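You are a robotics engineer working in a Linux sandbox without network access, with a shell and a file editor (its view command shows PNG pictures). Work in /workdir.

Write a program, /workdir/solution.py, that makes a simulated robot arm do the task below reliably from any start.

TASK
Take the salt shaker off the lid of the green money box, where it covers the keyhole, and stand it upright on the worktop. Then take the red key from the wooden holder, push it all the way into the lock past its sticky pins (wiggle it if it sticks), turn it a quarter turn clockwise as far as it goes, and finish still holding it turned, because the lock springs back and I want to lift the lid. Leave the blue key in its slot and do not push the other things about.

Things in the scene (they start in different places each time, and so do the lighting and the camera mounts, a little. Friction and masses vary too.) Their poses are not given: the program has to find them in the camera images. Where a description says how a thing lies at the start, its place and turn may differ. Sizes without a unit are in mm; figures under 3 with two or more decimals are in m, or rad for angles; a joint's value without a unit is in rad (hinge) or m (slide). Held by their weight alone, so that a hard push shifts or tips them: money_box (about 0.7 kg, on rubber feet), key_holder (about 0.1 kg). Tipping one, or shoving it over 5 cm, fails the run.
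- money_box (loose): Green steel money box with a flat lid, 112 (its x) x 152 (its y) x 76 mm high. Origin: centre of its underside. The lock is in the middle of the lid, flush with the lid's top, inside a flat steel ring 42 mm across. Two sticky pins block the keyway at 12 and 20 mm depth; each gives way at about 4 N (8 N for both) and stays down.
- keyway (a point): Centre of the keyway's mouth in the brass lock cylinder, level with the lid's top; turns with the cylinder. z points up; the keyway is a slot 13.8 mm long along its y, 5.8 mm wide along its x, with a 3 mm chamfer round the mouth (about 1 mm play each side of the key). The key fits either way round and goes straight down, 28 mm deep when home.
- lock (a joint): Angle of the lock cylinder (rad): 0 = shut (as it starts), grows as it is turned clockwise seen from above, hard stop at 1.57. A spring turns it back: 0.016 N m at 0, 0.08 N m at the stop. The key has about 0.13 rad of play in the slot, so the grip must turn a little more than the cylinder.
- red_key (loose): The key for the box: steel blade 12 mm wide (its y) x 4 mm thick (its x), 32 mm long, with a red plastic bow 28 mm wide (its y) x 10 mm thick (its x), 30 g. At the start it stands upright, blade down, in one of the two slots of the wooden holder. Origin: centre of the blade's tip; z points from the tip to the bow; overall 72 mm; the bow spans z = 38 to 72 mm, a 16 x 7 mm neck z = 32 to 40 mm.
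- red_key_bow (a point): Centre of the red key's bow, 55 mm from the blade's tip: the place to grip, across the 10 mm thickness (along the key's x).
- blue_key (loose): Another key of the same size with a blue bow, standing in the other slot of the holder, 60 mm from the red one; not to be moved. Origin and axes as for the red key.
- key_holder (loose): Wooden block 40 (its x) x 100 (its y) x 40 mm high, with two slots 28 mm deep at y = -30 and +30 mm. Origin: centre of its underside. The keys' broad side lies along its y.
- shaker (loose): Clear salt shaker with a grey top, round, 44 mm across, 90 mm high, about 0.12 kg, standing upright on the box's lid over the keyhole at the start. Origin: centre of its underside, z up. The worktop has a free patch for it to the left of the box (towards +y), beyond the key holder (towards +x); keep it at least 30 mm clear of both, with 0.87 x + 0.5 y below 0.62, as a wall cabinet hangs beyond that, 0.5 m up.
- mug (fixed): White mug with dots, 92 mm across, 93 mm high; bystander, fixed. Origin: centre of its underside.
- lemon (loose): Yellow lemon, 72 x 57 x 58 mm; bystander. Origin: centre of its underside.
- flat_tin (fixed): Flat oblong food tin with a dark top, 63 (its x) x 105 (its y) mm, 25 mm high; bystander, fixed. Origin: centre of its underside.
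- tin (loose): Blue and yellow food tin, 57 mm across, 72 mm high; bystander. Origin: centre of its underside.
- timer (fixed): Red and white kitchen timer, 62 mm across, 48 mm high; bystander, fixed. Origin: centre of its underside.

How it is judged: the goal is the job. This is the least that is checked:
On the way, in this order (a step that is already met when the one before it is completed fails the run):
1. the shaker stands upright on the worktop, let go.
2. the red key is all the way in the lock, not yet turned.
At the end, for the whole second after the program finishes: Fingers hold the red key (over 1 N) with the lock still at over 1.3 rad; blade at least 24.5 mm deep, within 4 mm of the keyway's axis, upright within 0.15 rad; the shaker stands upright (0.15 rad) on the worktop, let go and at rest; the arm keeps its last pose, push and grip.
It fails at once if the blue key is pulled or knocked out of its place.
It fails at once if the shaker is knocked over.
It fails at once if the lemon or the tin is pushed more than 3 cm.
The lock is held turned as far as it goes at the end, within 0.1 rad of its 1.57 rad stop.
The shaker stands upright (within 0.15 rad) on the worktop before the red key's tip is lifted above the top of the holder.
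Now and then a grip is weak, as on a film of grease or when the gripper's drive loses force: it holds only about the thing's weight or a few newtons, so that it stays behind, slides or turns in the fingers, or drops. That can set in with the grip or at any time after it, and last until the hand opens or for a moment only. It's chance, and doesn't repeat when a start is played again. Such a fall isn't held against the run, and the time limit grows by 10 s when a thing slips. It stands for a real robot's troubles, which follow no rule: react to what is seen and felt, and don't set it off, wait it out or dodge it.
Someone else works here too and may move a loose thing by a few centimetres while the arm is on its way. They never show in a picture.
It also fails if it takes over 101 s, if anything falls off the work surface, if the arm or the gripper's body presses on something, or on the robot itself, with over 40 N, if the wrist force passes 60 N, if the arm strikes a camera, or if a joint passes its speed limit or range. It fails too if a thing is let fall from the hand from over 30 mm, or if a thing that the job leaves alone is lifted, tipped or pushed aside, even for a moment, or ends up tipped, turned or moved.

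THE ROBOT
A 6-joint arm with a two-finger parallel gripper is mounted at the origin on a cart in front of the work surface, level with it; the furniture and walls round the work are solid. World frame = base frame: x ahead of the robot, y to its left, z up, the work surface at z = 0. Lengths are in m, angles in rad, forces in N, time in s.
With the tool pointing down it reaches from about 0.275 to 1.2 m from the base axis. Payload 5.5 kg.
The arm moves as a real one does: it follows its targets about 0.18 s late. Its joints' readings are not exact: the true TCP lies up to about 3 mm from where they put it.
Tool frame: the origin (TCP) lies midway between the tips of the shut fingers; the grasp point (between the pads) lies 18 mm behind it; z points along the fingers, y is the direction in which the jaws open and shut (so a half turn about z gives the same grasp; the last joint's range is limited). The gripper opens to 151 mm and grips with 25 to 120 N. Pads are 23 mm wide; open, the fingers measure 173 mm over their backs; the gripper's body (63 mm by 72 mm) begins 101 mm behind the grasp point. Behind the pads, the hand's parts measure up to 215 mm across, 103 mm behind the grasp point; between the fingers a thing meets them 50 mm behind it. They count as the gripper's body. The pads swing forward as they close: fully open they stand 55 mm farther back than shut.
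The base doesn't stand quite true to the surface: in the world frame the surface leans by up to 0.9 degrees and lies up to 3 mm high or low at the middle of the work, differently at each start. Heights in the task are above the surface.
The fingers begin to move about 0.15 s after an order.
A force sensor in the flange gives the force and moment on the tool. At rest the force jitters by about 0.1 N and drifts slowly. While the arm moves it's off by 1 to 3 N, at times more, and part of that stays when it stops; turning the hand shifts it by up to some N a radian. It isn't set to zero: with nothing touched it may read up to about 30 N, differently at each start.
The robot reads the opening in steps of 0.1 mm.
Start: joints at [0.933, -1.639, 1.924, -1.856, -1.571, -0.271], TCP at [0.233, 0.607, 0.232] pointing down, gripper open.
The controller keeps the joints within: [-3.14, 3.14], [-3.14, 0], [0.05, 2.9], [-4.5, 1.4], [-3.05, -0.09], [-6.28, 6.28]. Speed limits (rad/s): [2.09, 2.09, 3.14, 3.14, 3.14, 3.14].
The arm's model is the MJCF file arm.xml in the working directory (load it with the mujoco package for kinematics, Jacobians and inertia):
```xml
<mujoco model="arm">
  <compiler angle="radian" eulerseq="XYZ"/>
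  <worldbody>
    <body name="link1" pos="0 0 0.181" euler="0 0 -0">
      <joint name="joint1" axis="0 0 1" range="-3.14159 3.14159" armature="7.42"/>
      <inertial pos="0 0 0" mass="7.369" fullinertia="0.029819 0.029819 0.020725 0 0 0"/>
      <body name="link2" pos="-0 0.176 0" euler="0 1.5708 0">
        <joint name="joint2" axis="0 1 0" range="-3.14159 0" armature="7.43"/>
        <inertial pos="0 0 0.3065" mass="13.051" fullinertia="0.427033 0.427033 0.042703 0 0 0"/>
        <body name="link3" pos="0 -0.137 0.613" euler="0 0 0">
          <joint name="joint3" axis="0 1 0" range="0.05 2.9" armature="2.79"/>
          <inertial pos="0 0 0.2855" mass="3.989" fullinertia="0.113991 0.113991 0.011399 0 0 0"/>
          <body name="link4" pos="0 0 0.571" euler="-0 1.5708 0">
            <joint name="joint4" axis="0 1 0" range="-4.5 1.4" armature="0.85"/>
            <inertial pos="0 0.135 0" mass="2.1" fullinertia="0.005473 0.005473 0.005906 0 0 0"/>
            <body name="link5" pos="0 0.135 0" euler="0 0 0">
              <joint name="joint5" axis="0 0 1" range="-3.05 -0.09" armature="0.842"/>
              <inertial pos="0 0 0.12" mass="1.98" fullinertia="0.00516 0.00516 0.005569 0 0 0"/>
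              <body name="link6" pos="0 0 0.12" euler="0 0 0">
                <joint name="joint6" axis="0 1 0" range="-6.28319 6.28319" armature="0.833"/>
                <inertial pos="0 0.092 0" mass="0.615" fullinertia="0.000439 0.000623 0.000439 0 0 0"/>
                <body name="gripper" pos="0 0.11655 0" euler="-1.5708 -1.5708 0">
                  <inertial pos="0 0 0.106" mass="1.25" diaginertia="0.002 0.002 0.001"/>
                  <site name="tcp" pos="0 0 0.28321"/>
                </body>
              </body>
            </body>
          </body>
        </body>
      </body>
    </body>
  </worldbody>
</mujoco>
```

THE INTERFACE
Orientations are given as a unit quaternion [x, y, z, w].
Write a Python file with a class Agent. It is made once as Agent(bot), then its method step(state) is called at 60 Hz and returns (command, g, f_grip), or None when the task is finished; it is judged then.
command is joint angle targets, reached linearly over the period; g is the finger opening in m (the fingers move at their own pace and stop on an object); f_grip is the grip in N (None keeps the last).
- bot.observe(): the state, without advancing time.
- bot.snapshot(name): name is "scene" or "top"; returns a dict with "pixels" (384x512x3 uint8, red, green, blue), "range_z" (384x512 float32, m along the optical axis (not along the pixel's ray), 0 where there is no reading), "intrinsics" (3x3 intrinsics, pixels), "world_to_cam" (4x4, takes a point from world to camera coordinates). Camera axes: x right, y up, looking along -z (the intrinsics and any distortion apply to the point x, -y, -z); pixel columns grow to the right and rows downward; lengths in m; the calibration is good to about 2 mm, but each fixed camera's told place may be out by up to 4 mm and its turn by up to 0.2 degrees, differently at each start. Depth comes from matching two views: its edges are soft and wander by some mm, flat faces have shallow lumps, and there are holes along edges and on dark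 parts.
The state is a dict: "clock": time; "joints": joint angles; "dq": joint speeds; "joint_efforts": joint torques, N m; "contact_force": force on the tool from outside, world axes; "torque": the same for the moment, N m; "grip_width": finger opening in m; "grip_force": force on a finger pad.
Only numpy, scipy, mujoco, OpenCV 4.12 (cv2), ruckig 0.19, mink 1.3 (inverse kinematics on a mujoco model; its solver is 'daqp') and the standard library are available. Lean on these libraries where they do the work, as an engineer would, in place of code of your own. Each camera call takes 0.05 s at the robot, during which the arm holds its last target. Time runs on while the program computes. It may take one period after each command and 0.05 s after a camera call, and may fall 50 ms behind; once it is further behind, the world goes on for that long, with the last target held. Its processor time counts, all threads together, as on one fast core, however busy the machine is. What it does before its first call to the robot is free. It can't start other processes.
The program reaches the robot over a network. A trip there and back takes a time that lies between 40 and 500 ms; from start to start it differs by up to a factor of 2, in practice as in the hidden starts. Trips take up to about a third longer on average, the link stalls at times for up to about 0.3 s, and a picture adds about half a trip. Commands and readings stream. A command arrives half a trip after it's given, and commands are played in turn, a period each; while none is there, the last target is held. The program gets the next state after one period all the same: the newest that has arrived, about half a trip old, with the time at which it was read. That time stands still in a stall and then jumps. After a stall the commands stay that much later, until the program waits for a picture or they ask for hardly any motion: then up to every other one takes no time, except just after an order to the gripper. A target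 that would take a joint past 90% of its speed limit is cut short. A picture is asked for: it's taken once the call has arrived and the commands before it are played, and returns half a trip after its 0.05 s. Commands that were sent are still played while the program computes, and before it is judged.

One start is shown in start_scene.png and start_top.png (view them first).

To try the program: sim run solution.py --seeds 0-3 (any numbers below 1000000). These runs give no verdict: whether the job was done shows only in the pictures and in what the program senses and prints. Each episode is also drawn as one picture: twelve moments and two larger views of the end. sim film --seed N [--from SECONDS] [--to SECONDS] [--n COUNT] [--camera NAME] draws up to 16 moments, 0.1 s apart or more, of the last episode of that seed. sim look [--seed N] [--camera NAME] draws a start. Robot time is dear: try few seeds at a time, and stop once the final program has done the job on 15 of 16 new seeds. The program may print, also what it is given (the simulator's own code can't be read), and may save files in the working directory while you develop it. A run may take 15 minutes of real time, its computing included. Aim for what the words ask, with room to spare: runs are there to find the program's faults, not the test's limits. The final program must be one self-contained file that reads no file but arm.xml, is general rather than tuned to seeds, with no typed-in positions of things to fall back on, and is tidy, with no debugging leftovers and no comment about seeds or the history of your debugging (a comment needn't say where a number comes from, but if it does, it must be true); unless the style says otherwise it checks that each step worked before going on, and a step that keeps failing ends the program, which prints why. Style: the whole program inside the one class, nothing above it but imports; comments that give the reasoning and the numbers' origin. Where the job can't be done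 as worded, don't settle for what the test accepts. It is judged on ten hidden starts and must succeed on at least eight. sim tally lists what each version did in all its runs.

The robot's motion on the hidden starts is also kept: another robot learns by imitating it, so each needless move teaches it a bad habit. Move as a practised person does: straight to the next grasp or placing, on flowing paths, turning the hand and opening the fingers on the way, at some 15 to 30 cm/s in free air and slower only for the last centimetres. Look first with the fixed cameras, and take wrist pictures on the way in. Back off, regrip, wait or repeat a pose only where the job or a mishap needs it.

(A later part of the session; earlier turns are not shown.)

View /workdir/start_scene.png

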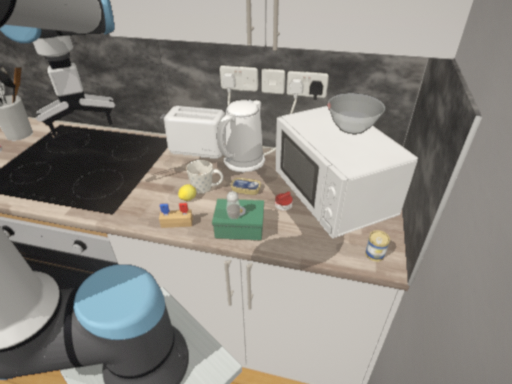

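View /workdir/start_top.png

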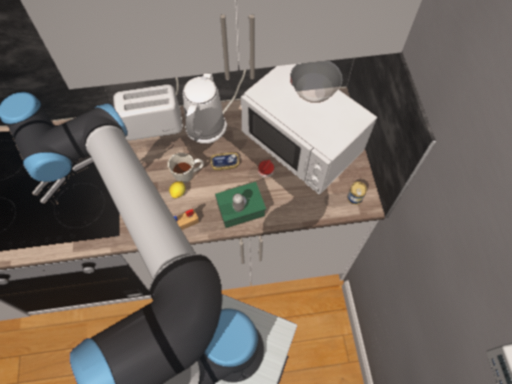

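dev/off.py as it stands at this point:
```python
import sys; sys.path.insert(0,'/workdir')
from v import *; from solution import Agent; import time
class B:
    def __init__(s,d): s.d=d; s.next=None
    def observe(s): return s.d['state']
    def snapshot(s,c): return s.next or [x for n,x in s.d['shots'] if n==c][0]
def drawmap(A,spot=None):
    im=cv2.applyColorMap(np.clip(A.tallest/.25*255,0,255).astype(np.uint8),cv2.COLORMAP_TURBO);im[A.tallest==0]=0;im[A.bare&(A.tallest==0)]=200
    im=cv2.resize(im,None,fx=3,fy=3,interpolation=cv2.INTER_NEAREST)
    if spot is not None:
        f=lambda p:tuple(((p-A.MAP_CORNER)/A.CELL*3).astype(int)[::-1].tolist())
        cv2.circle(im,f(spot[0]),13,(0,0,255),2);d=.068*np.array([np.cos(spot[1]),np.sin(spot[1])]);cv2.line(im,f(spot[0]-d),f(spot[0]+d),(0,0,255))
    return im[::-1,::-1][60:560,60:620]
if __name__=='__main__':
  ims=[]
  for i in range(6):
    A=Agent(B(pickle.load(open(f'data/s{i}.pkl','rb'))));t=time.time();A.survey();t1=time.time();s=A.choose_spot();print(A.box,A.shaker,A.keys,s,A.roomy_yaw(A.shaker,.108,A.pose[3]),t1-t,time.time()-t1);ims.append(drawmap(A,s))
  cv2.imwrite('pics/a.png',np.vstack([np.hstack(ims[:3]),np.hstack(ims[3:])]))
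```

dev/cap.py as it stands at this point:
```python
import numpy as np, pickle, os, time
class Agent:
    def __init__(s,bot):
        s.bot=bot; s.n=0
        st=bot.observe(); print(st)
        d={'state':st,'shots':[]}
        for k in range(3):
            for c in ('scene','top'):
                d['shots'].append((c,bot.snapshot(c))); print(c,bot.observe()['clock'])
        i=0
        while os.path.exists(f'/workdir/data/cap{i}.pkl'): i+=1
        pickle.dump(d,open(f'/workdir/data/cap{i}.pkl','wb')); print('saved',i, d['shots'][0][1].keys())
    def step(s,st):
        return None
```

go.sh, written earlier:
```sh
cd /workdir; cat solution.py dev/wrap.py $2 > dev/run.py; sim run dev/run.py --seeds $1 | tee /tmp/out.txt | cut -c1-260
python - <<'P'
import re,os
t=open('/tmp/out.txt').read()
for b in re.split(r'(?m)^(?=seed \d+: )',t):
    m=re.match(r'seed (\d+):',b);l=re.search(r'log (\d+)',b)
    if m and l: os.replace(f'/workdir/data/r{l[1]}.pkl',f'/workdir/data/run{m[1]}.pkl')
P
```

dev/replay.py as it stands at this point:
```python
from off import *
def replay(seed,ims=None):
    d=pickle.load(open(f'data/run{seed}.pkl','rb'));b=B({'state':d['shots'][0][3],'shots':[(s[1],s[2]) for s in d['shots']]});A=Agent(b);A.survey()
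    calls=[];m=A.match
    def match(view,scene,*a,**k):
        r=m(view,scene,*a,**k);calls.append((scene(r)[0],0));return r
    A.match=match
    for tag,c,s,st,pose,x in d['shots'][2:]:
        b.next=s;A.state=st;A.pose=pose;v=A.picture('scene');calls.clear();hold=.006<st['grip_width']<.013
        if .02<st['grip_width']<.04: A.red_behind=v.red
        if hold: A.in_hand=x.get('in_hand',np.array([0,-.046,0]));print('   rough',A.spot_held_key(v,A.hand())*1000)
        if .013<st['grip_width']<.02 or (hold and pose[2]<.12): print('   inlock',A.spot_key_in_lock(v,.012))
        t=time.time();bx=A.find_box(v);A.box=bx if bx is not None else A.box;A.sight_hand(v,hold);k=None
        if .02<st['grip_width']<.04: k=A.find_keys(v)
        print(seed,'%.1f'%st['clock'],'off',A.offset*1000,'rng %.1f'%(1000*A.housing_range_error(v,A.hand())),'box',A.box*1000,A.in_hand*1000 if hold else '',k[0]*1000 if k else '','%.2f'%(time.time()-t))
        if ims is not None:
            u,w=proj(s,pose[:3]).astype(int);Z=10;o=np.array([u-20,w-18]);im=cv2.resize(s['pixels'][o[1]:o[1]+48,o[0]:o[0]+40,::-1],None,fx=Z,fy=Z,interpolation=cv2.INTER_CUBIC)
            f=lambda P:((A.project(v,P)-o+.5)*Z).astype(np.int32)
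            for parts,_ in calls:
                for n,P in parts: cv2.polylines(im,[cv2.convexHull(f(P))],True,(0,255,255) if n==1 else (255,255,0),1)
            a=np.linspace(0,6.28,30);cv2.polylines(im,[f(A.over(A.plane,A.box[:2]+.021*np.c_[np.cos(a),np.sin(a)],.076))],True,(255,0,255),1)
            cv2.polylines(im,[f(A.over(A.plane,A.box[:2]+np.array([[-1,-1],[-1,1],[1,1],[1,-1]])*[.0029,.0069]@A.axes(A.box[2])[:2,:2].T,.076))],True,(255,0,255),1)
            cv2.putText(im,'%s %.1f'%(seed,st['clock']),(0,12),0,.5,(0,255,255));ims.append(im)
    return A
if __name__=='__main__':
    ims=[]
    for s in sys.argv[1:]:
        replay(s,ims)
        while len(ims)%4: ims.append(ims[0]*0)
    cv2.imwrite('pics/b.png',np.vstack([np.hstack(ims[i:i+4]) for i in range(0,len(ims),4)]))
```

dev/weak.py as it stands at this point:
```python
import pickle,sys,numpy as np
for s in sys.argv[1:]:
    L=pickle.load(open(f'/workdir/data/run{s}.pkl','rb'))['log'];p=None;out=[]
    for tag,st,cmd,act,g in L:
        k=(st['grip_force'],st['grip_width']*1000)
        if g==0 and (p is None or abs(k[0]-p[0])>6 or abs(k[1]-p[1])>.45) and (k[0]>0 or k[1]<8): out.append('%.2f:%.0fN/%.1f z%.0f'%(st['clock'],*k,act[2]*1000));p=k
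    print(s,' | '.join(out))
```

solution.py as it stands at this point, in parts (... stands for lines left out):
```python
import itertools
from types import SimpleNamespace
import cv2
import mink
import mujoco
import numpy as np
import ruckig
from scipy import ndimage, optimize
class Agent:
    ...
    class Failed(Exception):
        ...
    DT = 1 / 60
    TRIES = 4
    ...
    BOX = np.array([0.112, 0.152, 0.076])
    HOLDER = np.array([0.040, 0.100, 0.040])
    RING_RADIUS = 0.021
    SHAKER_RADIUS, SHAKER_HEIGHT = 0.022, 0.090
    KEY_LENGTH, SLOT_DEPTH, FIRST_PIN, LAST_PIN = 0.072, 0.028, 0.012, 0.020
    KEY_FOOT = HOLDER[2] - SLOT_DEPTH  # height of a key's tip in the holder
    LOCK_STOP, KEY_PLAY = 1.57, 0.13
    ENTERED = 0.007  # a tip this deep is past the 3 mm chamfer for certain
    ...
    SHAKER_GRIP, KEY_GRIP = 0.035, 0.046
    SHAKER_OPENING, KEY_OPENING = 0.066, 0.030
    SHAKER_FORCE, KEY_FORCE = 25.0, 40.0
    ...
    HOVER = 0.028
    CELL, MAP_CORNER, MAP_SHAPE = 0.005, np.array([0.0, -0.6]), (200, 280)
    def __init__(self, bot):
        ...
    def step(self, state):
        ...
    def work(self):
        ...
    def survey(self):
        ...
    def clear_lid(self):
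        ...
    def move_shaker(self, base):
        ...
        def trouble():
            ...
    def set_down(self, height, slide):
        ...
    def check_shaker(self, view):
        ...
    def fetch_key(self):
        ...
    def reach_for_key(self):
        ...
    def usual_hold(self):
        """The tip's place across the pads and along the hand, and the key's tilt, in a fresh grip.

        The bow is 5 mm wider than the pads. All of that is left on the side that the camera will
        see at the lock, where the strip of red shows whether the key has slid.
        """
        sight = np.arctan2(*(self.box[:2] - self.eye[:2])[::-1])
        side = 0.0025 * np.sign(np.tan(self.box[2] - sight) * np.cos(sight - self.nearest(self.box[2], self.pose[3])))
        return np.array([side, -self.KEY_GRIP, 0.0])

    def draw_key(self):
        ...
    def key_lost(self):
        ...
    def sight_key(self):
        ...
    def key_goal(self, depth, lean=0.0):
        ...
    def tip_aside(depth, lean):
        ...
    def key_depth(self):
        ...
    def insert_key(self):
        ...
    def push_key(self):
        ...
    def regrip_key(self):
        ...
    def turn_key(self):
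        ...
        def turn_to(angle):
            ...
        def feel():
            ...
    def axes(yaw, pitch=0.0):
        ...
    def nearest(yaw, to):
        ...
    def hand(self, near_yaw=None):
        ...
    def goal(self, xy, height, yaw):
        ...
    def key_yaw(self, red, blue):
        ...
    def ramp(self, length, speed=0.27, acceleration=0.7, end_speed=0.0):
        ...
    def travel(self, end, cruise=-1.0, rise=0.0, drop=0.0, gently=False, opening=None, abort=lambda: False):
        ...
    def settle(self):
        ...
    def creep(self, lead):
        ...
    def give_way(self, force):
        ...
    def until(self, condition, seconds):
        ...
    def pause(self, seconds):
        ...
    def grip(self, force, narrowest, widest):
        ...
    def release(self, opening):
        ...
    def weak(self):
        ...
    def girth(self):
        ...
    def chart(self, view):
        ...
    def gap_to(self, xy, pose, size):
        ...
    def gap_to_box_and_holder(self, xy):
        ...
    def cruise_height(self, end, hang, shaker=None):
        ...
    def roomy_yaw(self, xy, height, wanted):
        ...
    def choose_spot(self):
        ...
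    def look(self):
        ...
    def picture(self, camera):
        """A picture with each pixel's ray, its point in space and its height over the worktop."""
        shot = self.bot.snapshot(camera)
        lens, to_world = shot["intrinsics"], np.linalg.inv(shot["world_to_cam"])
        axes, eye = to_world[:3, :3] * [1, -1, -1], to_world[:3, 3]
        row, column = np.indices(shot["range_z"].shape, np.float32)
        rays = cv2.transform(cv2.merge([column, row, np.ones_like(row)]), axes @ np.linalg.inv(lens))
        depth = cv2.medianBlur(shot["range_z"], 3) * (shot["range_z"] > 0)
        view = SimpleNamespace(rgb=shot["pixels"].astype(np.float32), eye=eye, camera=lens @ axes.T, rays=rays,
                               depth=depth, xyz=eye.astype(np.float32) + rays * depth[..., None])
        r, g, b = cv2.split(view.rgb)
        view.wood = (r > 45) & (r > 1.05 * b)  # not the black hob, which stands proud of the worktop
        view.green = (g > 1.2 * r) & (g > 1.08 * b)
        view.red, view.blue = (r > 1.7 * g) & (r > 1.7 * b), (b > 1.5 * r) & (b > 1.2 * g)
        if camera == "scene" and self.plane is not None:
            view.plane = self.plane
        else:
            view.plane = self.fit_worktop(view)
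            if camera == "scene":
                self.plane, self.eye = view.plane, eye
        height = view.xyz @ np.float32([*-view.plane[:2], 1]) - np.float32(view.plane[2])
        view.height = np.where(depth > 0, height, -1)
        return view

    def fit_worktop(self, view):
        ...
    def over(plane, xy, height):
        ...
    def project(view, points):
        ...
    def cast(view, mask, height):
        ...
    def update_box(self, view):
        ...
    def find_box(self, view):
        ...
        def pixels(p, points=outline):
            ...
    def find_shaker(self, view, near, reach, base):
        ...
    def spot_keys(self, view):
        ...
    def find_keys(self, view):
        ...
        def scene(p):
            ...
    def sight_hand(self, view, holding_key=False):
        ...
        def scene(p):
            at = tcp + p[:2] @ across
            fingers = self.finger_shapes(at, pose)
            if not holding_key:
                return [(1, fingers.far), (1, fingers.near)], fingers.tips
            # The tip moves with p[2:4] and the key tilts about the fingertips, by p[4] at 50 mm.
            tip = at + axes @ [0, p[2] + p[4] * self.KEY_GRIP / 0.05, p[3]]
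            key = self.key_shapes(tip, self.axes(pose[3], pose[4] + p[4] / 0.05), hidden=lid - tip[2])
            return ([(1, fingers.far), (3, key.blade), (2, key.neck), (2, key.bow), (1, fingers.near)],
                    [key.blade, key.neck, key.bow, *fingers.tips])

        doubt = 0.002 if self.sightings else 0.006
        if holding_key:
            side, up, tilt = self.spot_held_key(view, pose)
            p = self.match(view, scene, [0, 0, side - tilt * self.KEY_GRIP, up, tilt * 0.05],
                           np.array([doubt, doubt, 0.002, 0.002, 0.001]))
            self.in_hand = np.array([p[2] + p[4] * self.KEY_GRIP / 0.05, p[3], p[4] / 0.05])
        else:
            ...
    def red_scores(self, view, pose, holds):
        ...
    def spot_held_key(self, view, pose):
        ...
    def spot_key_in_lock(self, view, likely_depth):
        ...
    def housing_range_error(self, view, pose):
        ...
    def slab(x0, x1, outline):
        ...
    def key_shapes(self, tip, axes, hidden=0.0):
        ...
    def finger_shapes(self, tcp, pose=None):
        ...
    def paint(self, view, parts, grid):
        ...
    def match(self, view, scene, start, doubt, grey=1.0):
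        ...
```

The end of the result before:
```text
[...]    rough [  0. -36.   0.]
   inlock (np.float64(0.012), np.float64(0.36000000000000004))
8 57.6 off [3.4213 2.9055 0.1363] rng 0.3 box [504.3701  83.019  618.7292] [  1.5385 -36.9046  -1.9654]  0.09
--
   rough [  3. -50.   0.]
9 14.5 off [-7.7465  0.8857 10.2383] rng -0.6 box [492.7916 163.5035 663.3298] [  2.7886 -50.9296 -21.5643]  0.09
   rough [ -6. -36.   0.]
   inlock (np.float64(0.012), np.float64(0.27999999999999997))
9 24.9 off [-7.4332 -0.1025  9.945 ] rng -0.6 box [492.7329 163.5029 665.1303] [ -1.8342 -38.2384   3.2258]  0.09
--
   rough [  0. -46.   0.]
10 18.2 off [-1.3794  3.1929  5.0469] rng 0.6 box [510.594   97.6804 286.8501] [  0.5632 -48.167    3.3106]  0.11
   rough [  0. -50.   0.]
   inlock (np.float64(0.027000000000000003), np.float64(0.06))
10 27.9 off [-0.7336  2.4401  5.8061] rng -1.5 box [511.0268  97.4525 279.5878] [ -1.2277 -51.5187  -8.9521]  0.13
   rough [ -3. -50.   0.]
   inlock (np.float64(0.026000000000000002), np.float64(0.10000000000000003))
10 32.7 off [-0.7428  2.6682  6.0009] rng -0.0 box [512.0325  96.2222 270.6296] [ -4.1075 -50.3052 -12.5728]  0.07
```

```bash
cd /workdir; python - <<'E'
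s=open('solution.py').read()
a=s.index("        side = 0.0025 * np.sign(");b=s.index("\n",a)
s=s[:a]+"        side = 0.0025 * np.sign(np.sin(self.nearest(self.box[2], self.pose[3]) - sight))"+s[b:]
open('solution.py','w').write(s)
E
cat > dev/force.py <<'E'
Wrapped=Agent
class Agent(Wrapped):
    fake=0
    def reach_for_key(s):
        yield from Wrapped.reach_for_key(s)
        s.mode=int(s.box[0]*1e5)%2; print('MODE',s.mode)
        if s.mode: yield from s.travel(s.pose+[0,0,.009,0,.18])
    def draw_key(s):
        r=yield from Wrapped.draw_key(s); return r
    def push_key(s):
        if s.fake==0 and not s.mode:
            s.fake=1; s.FIRST_PIN=.0062
        r=yield from Wrapped.push_key(s)
        s.fake=2; s.FIRST_PIN=.012
        return r
    def weak(s): return s.fake==1 or Wrapped.weak(s)
E
bash dev/go.sh 11-14 dev/force.py;  python dev/weak.py 11 12 13 14
```

```text
seed 11: ran (42.14 s, 0.58 s of it while the program computed)
  peaks (forces smoothed over 0.04 s; joint_speed as a share of its limit): {'wrist_N': 21.35, 'joint_speed': 0.4}
  printed:
    4.2 off [-3.585   3.8011 -1.6602] box [554.9777 123.0281 216.4772] shaker [542.4754  87.5899] red [423.9888 231.9089] inhand 0
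    9.3 SET 0.4 slide 0.3
    12.4 off [-3.995   3.1765 -2.1716] box [554.8474 123.1391 216.9882] shaker [422.5 132.5] red [422.0553 229.8765] inhand 0
    MODE 1
    16.9 off [-4.9603  5.388  -1.5001] box [555.2912 122.0506 218.888 ] shaker [422.578  134.4394] red [427.5695 235.9493] inhand [ -4.1436 -52.7694 -12.3727]
    20.6 PUSH True depth -1.4 shift [0.8233 1.0384]
    21.2 off [-3.8082  3.8261 -1.7429] box [555.0719 122.5567 222.3824] shaker [422.578  134.4394] red [427.5695 235.9493] inhand [ -8.4935 -55.0788 -34.467 ]
    22.4 off [-3.862   3.6934 -1.6976] box [555.1782 121.9824 219.7396] shaker [422.578  134.4394] red [427.5695 235.9493] inhand [ -7.42   -55.8344 -47.7917]
    27.0 PUSH True depth 2.7 shift [1.0114 0.74  ]
    27.5 off [-3.9731  3.8917 -1.5158] box [555.1414 121.6157 223.6808] shaker [422.578  134.4394] red [427.5695 235.9493] inhand [-10.1747 -55.2757 -85.5599]
    28.7 off [-3.9993  3.7113 -1.9565] box [555.2883 121.6279 220.1538] shaker [422.578  134.4394] red [427.5695 235.9493] inhand [ -9.9852 -56.212  -96.7028]
    36.4 PUSH True depth 29.9 shift [-1.6007  0.5125]
    40.4 TURN True 1.866 0.104
    Done: the key is home and held against the lock's stop.
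    log 67012
seed 12: ran (27.65 s, 0.28 s of it while the program computed)
  peaks (forces smoothed over 0.04 s; joint_speed as a share of its limit): {'wrist_N': 20.46, 'joint_speed': 0.42}
  printed:
    3.8 off [-1.723   2.6657  0.1784] box [536.3756 186.4979 312.7112] shaker [534.9762 142.5473] red [407.8806 369.9966] inhand 0
    8.5 SET 1.1 slide 0.4
    11.3 off [-1.2282 -0.2495 -0.1599] box [536.591  186.6115 307.095 ] shaker [412.5 187.5] red [407.8806 369.9966] inhand 0
    MODE 1
    15.9 off [-1.2893  1.1509  0.8107] box [536.5861 186.3211 307.5589] shaker [413.8274 185.9229] red [400.4165 356.4804] inhand [  -4.808   -56.6592 -112.5191]
    22.4 PUSH True depth 29.1 shift [0.627  0.6581]
    26.0 TURN True 1.816 0.263
    Done: the key is home and held against the lock's stop.
    log 82780
seed 13: ran (42.82 s, 0.33 s of it while the program computed)
  peaks (forces smoothed over 0.04 s; joint_speed as a share of its limit): {'wrist_N': 28.82, 'joint_speed': 0.4}
  printed:
    3.5 off [-5.2113  0.6988  4.5182] box [430.3128 222.5471 354.7368] shaker [431.7262 231.3267] red [400.0149 415.5566] inhand 0
    8.8 SET 0.3 slide 0.3
    11.4 off [-3.9122 -1.5202  3.5737] box [430.6783 222.3249 353.3674] shaker [317.5 327.5] red [399.5815 415.5808] inhand 0
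    MODE 1
    15.9 off [-4.3822  1.7497  5.6718] box [430.5697 222.4082 354.5423] shaker [319.3676 327.7899] red [399.8744 417.2409] inhand [ -6.1582 -57.6943 -19.354 ]
    20.3 PUSH True depth 1.9 shift [0.2701 1.1337]
    20.9 off [-4.3504  0.5445  4.9814] box [430.3264 222.173  354.9403] shaker [319.3676 327.7899] red [399.8744 417.2409] inhand [ -7.4214 -58.7579 -29.8493]
    22.2 off [-4.4629  0.8981  4.6792] box [430.8021 222.2118 349.4377] shaker [319.3676 327.7899] red [399.8744 417.2409] inhand [ -7.7771 -58.9413 -54.9596]
    27.4 PUSH True depth 4.2 shift [ 0.7404 -0.0892]
    28.0 off [-4.1192  0.5354  4.9992] box [430.6796 222.6151 356.857 ] shaker [319.3676 327.7899] red [399.8744 417.2409] inhand [ -8.7595 -58.2011 -71.8997]
    29.3 off [-4.4295  0.3849  4.2884] box [431.0615 222.6866 351.3866] shaker [319.3676 327.7899] red [399.8744 417.2409] inhand [ -9.4602 -58.5404 -95.1262]
    37.0 PUSH True depth 31.0 shift [-1.7705  1.0613]
    41.0 TURN True 1.868 -0.696
    Done: the key is home and held against the lock's stop.
    log 66637
seed 14: ran (5.71 s, 0.1 s of it while the program computed)
  peaks (forces smoothed over 0.04 s; joint_speed as a share of its limit): {'wrist_N': 1.2, 'joint_speed': 0.26}
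  printed:
    4.0 off [-3.4135  6.3684  4.0168] box [498.7158  98.4687 718.7778] shaker [523.4163 100.7738] red [398.841  197.7979] inhand 0
    Giving up: the money box is not to be seen
    log 50754
seed 11 drawn, picture: /workdir/pics/film_25_11.png
seed 12 drawn, picture: /workdir/pics/film_25_12.png
seed 13 drawn, picture: /workdir/pics/film_25_13.png
seed 14 drawn, picture: /workdir/pics/film_25_14.png
4 run
11 5.72:1N/41.0 z106 | 5.73:19N/38.7 z107 | 5.75:25N/38.0 z107 | 14.43:0N/11.7 z61 | 14.45:12N/9.2 z61 | 14.46:28N/8.2 z61 | 14.47:41N/7.2 z62
12 5.26:0N/41.0 z112 | 5.28:16N/38.6 z112 | 5.29:25N/37.7 z112 | 13.40:0N/14.4 z64 | 13.42:0N/11.7 z64 | 13.43:14N/9.3 z64 | 13.45:39N/7.1 z65
13 5.09:1N/39.7 z111 | 5.11:25N/37.4 z111 | 13.47:11N/9.2 z69 | 13.49:39N/7.1 z69
14
```

```bash
cd /workdir; sed -i 's/np.array(\[doubt, doubt, 0.002, 0.002, 0.001\])/np.array([doubt, doubt, 0.002, 0.002, 0.004])/' solution.py; python - <<'E'
s=open('dev/replay.py').read()
s=s.replace("    for tag,c,s,st,pose,x in d['shots'][2:]:","    for tag,c,s,st,pose,x in d['shots'][2:2+int(os.environ.get('N',99))]:").replace("from off import *","from off import *\nimport os").replace("A.box=bx if","bx is None and print('NOBOX');A.box=bx if")
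open('dev/replay.py','w').write(s)
E
N=3 python dev/replay.py 0 2 3 4 5 6 7 8 9 10 2>&1 | grep -A1 rough | grep off | cut -c1-150; N=4 python dev/replay.py 11 12 13 14 2>&1 | cut -c1-150; python - <<'E'
import pickle,cv2,numpy as np
o=[]
for s,ks in ((14,(1,2)),(12,(1,2))):
  d=pickle.load(open(f'/workdir/data/run{s}.pkl','rb'))
  o.append(np.hstack([cv2.resize(d['shots'][k][2]['pixels'][140:260,160:320,::-1],None,fx=5,fy=5,interpolation=cv2.INTER_CUBIC) for k in ks]))
cv2.imwrite('/workdir/pics/a.png',np.vstack(o))
E
```

View /workdir/pics/a.png

View /workdir/pics/b.png

```text
0 16.5 off [-4.5816 -0.6085  7.0808] rng -1.0 box [566.3135 137.3968 195.0728] [ -1.0728 -47.2001  10.5958]  0.11
5 16.4 off [ 1.0386  4.995  -0.0035] rng 0.5 box [525.26    71.0744 502.802 ] [  0.0605 -49.3255   9.9764]  0.08
6 14.4 off [0.0398 4.8818 4.0096] rng -0.8 box [495.3819 178.0086 240.2037] [  1.2427 -49.1637 -17.2431]  0.06
7 14.6 off [-2.6946  3.069   0.9093] rng 1.3 box [445.9271 208.7078 335.1438] [ -1.9213 -52.257  -28.3368]  0.10
8 15.7 off [3.7474 4.5318 1.4287] rng -0.8 box [510.1986  88.1047 677.869 ] [  2.7835 -48.7992  -7.9254]  0.10
9 14.5 off [-7.808   0.9153 10.1822] rng -0.6 box [492.7916 163.5035 663.3298] [  1.9347 -50.8914 -44.3984]  0.13
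10 18.2 off [-1.3545  3.2218  5.1313] rng 0.5 box [510.594   97.6804 286.8501] [  0.6679 -48.1383   8.1709]  0.17
11 4.2 off [-3.585   3.8011 -1.6602] rng 0.1 box [554.8474 123.1391 216.9882]   0.05
11 12.4 off [-3.995   3.1765 -2.1716] rng -0.3 box [555.2913 122.081  218.3934]  [427.5695 235.9493] 0.10
   rough [ -2.5 -46.    0. ]
11 16.9 off [-4.9443  5.4264 -1.4352] rng 0.3 box [555.2912 122.0506 218.888 ] [  -9.642   -52.8029 -124.9286]  0.17
   rough [ -6. -56.   0.]
11 21.2 off [-3.7686  3.8033 -1.6882] rng 0.1 box [555.0719 122.5567 222.3824] [-10.1177 -55.561  -91.4105]  0.10
12 3.8 off [-1.723   2.6657  0.1784] rng 0.0 box [536.591  186.6115 307.095 ]   0.03
12 11.3 off [-1.2282 -0.2495 -0.1599] rng -1.7 box [536.4595 186.3726 311.8815]  [400.4165 356.4804] 0.06
   rough [  -1.5923  -53.7702 -100.    ]
12 15.9 off [-1.1261  1.0164  0.9791] rng 0.3 box [536.5861 186.3211 307.5589] [ -12.4595  -54.5219 -283.4402]  0.09
   rough [  -1.5923  -57.7702 -100.    ]
   inlock (np.float64(0.012), np.float64(-0.09999999999999998))
12 26.3 off [-1.1407  0.1546  0.6428] rng -0.9 box [536.6103 184.9416 309.3044] [  -4.6775  -58.4929 -131.8217]  0.08
13 3.5 off [-5.2113  0.6988  4.5182] rng -0.5 box [430.6783 222.3249 353.3674]   0.04
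13 11.4 off [-3.9122 -1.5202  3.5737] rng -0.6 box [430.7327 222.5234 348.3054]  [399.8744 417.2409] 0.10
   rough [ -3. -58.   0.]
13 15.9 off [-4.3505  1.8302  5.8555] rng 1.2 box [430.5697 222.4082 354.5423] [ -12.4135  -57.5126 -156.8478]  0.09
   rough [ -6. -62.   0.]
13 20.9 off [-4.3248  0.5632  5.116 ] rng -1.1 box [430.3264 222.173  354.9403] [ -11.0364  -59.0493 -111.5057]  0.06
NOBOX
14 4.0 off [-3.4135  6.3684  4.0168] rng -0.1 box [498.7158  98.4687 718.7778]   0.01
NOBOX
14 4.3 off [-2.7721  5.6244  3.5041] rng 0.3 box [498.7158  98.4687 718.7778]   0.01
```

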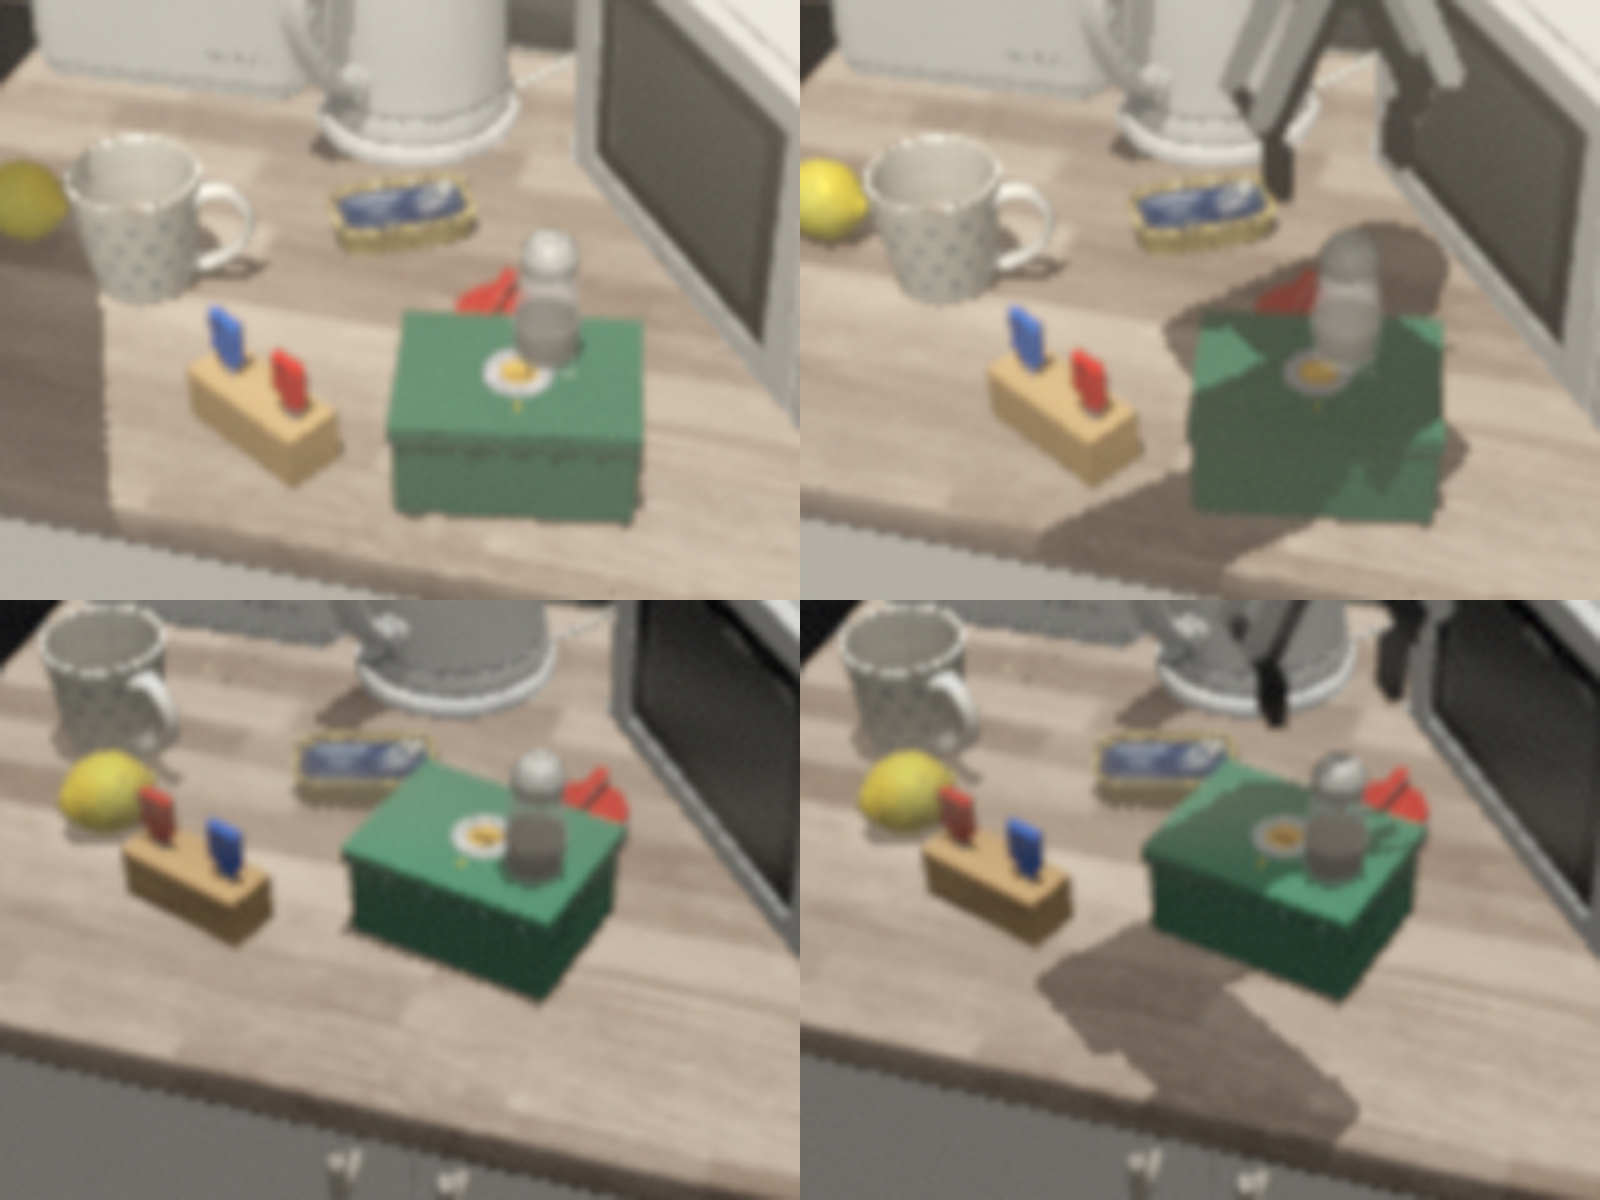

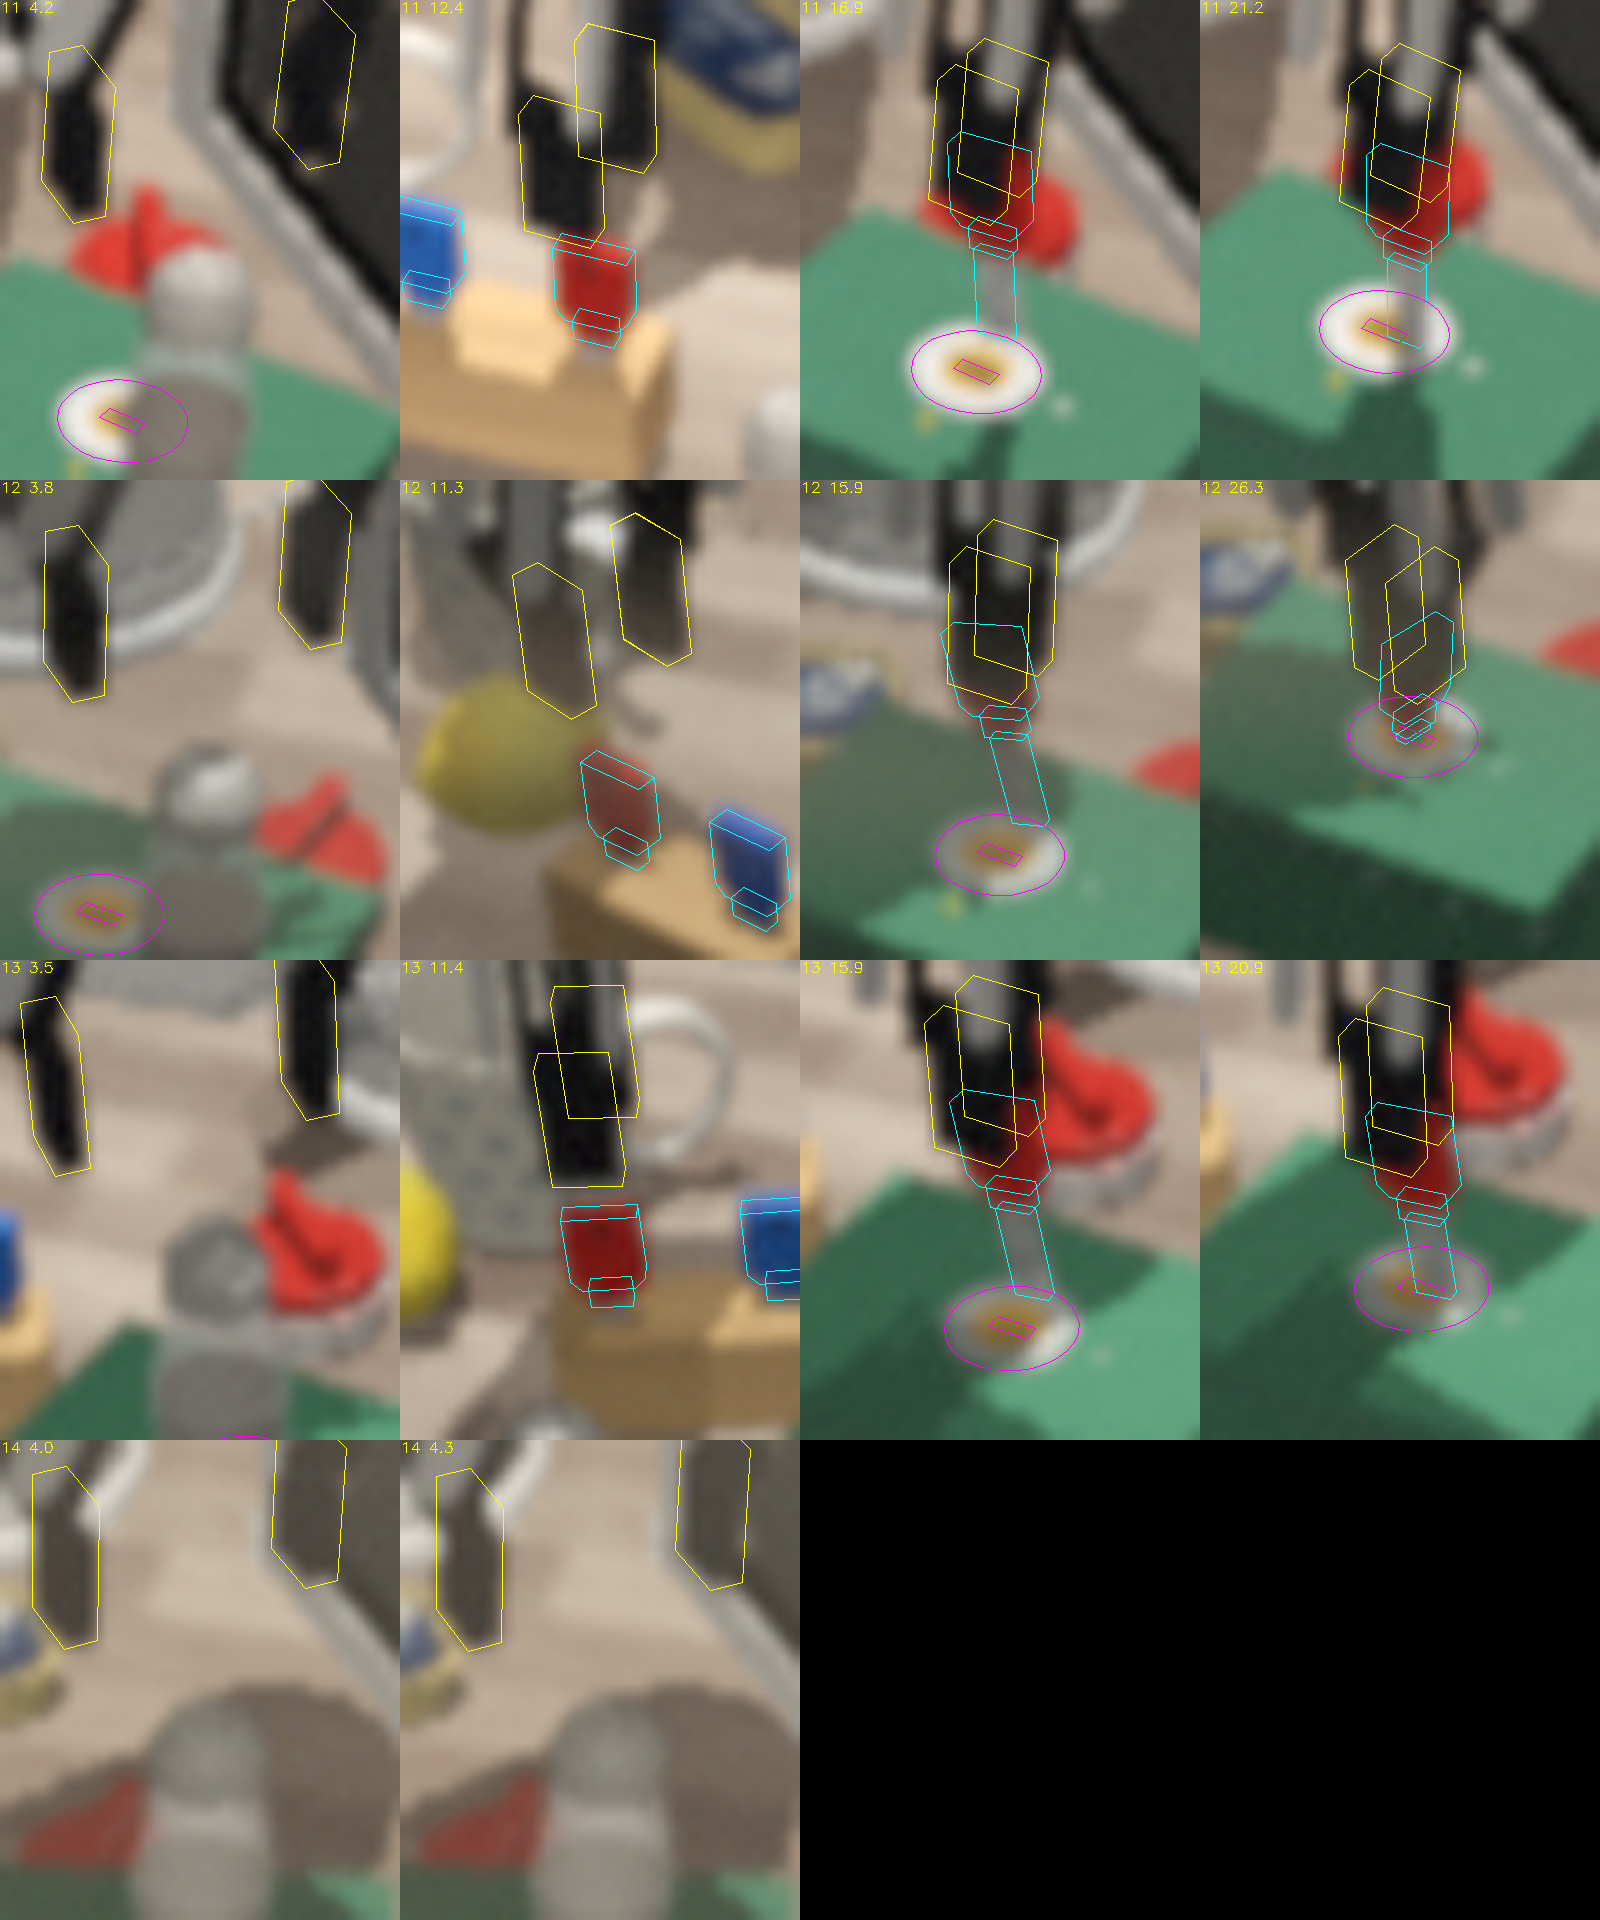

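```bash
cd /workdir; python - <<'E'
s=open('solution.py').read()
def rep(a,b):
    global s
    assert s.count(a)==1,a
    s=s.replace(a,b)
rep('''        view.green = (g > 1.2 * r) & (g > 1.08 * b)
        view.red, view.blue = (r > 1.7 * g) & (r > 1.7 * b), (b > 1.5 * r) & (b > 1.2 * g)
''','''        # Loose limits, as haze and shadow wash colours out. Unlike wood, red has about as much blue as green.
        view.green = (g > 1.07 * r) & (g > 1.08 * b)
        view.red, view.blue = (r > 1.3 * g) & (r - g > 2 * (g - b)), (b > 1.25 * r) & (b > 1.12 * g)
''')
rep('''            self.in_hand = np.array([p[2] + p[4] * self.KEY_GRIP / 0.05, p[3], p[4] / 0.05])
''','''            tilt = p[4] / 0.05  # under 0.05 rad it is within the fit's scatter and the slot's play
            self.in_hand = np.array([p[2] + tilt * self.KEY_GRIP, p[3], tilt if abs(tilt) > 0.05 else 0.0])
''')
open('solution.py','w').write(s)
E
cat > dev/cap.py <<'E'
import pickle
class Agent:
    def __init__(s,bot):
        d={'state':bot.observe(),'shots':[(c,bot.snapshot(c)) for c in('top','scene')]}
        i=int(abs(d['shots'][0][1]['world_to_cam'][0,3])*1e7); pickle.dump(d,open(f'/workdir/data/c{i}.pkl','wb'))
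    def step(s,st): return None
E
sim run dev/cap.py --seeds 100-123 | grep -c ran
cat > dev/many.py <<'E'
from off import *; import glob
ims=[];im2=[]
for f in sorted(glob.glob('data/c*.pkl')):
    b=B(pickle.load(open(f,'rb')));A=Agent(b)
    try:
        A.survey();s=A.choose_spot();v=A.picture('scene');k=A.find_keys(v);u=lambda p:p@[.87,.5]
        print(f[5:],A.box,'u %.3f'%u(A.box[:2]),'sh',A.shaker-A.box[:2],'room %.2f %.3f'%A.roomy_yaw(A.shaker,.111,A.pose[3]),'key',k and ((k[0]-A.keys[0])*1000).round(1),k and '%.2f %.1f u %.3f'%(A.key_yaw(*k),1000*np.linalg.norm(k[0]-k[1]),u(k[0])),'gap %.3f'%(A.gap_to_box_and_holder(s[0])-.022))
    except A.Failed as e: print(f,e);s=None
    ims.append(cv2.resize(drawmap(A,s)[50:450,:500],None,fx=.62,fy=.62,interpolation=cv2.INTER_AREA))
cv2.imwrite('pics/a.png',np.vstack([np.hstack(ims[i:i+6]) for i in range(0,24,6)]))
E
python dev/many.py; N=3 python dev/replay.py 12 14 | cut -c1-150
```

View /workdir/pics/a.png

```text
24
c294442.pkl [0.5443 0.1469 0.4953] u 0.547 sh [ 0.0006 -0.0035] room -0.37 0.025 key [-0.9 -0.3] 0.30 60.6 u 0.435 gap 0.040
c488162.pkl [0.52   0.093  0.3232] u 0.499 sh [-0.0214 -0.0059] room -0.37 0.025 key [1.3 4.6] 0.74 60.0 u 0.558 gap 0.039
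c518010.pkl [0.5282 0.0489 0.2151] u 0.484 sh [0.0108 0.027 ] room -0.37 0.025 key [-0.7  4.6] 1.20 59.2 u 0.516 gap 0.057
c519457.pkl [0.5106 0.0169 0.5343] u 0.453 sh [ 0.0167 -0.0355] room -0.37 0.023 key [-0.6  3.4] -1.91 60.3 u 0.510 gap 0.041
c550361.pkl [0.4903 0.1432 0.6712] u 0.498 sh [-0.0159  0.0187] room -0.37 0.025 key [1.2 4.6] 0.65 59.7 u 0.515 gap 0.043
c565470.pkl [0.4438 0.1584 0.5426] u 0.465 sh [-0.0021  0.007 ] room -0.37 0.025 key [0.3 2.6] 0.41 60.4 u 0.454 gap 0.040
c637292.pkl [0.521  0.1861 0.4206] u 0.546 sh [0.0012 0.0013] room -0.37 0.025 key [0.9 0.1] 0.32 59.2 u 0.500 gap 0.047
c654386.pkl [0.5654 0.1318 0.2141] u 0.558 sh [0.0004 0.0345] room -0.37 0.025 key [2.9 4.2] 0.58 60.6 u 0.479 gap 0.036
c654897.pkl [0.5183 0.0233 0.5841] u 0.463 sh [-0.0065 -0.0017] room -0.37 0.025 key [2.4 4.1] 0.58 60.6 u 0.617 gap 0.038
c655225.pkl [0.5088 0.1757 0.3104] u 0.530 sh [0.0096 0.0095] room -0.37 0.025 key [2.2 2.2] 0.37 58.9 u 0.437 gap 0.036
c672880.pkl [0.473  0.1461 0.641 ] u 0.485 sh [-0.0037  0.0141] room -0.37 0.025 key [1.2 1.7] 0.70 60.0 u 0.432 gap 0.036
c705491.pkl [0.469  0.1212 0.5528] u 0.469 sh [ 0.008  -0.0237] room -0.37 0.025 key [2.1 2.7] 0.93 59.6 u 0.476 gap 0.052
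c713614.pkl [0.5044 0.0475 0.7097] u 0.463 sh [0.0048 0.0125] room -0.37 0.025 key [2.2 1.1] 0.33 59.8 u 0.427 gap 0.052
c724078.pkl [0.4804 0.1467 0.7005] u 0.491 sh [-0.0203  0.0088] room -0.37 0.025 key [ 0.1 -0. ] 0.18 60.6 u 0.483 gap 0.035
c725762.pkl [0.4454 0.1848 0.3993] u 0.480 sh [ 0.0045 -0.0023] room -0.37 0.025 key [5.  6.9] 0.24 59.1 u 0.615 gap 0.041
c729214.pkl [0.5388 0.0787 0.6226] u 0.508 sh [-0.0013  0.004 ] room -0.37 0.025 key [4.1 9.5] 0.57 60.4 u 0.514 gap 0.036
c730661.pkl [0.5036 0.0937 0.7203] u 0.485 sh [ 0.0054 -0.0072] room -0.37 0.025 key [-1.2  2.2] 0.77 59.4 u 0.565 gap 0.043
c778043.pkl [0.5134 0.1101 0.5705] u 0.502 sh [ 0.0206 -0.0047] room -0.37 0.025 key [-0.3  1.1] 0.68 59.1 u 0.534 gap 0.041
c784874.pkl [0.4938 0.0686 0.4061] u 0.464 sh [-0.0088  0.0146] room -0.37 0.025 key [4.9 7.6] 0.61 59.5 u 0.436 gap 0.045
c809986.pkl [0.4819 0.1631 0.3326] u 0.501 sh [0.0255 0.0013] room -0.37 0.025 key [1.3 2.1] 0.64 59.1 u 0.525 gap 0.036
c832311.pkl [0.5359 0.0655 0.5004] u 0.499 sh [ 0.0103 -0.0303] room -0.37 0.021 key [4.7 6.2] 0.37 59.5 u 0.428 gap 0.041
c883621.pkl [0.5404 0.1184 0.4738] u 0.529 sh [ 0.0242 -0.0273] room -0.37 0.025 key [2.1 1.5] 0.54 60.0 u 0.478 gap 0.045
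c910351.pkl [0.511  0.0289 0.4183] u 0.459 sh [ 0.0026 -0.0014] room -0.37 0.025 key [3.3 2.6] 0.30 60.4 u 0.440 gap 0.048
c955566.pkl [0.4489 0.1947 0.7688] u 0.488 sh [-0.0002  0.0032] room -0.37 0.025 key [2.9 4.5] 0.72 60.0 u 0.555 gap 0.035
12 3.8 off [-1.723   2.6657  0.1784] rng 0.0 box [536.7058 186.6104 305.5111]   0.04
12 11.3 off [-1.2282 -0.2495 -0.1599] rng -1.7 box [536.4224 186.3738 311.5518]  [400.6722 356.9334] 0.08
   rough [  -1.5923  -53.7702 -100.    ]
12 15.9 off [-1.1261  1.0164  0.9791] rng 0.3 box [536.5397 186.3075 309.6949] [ -12.4595  -54.5219 -283.4402]  0.11
14 4.0 off [-3.4135  6.3684  4.0168] rng -0.1 box [498.898   98.8051 722.4429]   0.04
14 4.3 off [-2.7721  5.6244  3.5041] rng 0.3 box [499.1851  98.899  722.1521]   0.04
```

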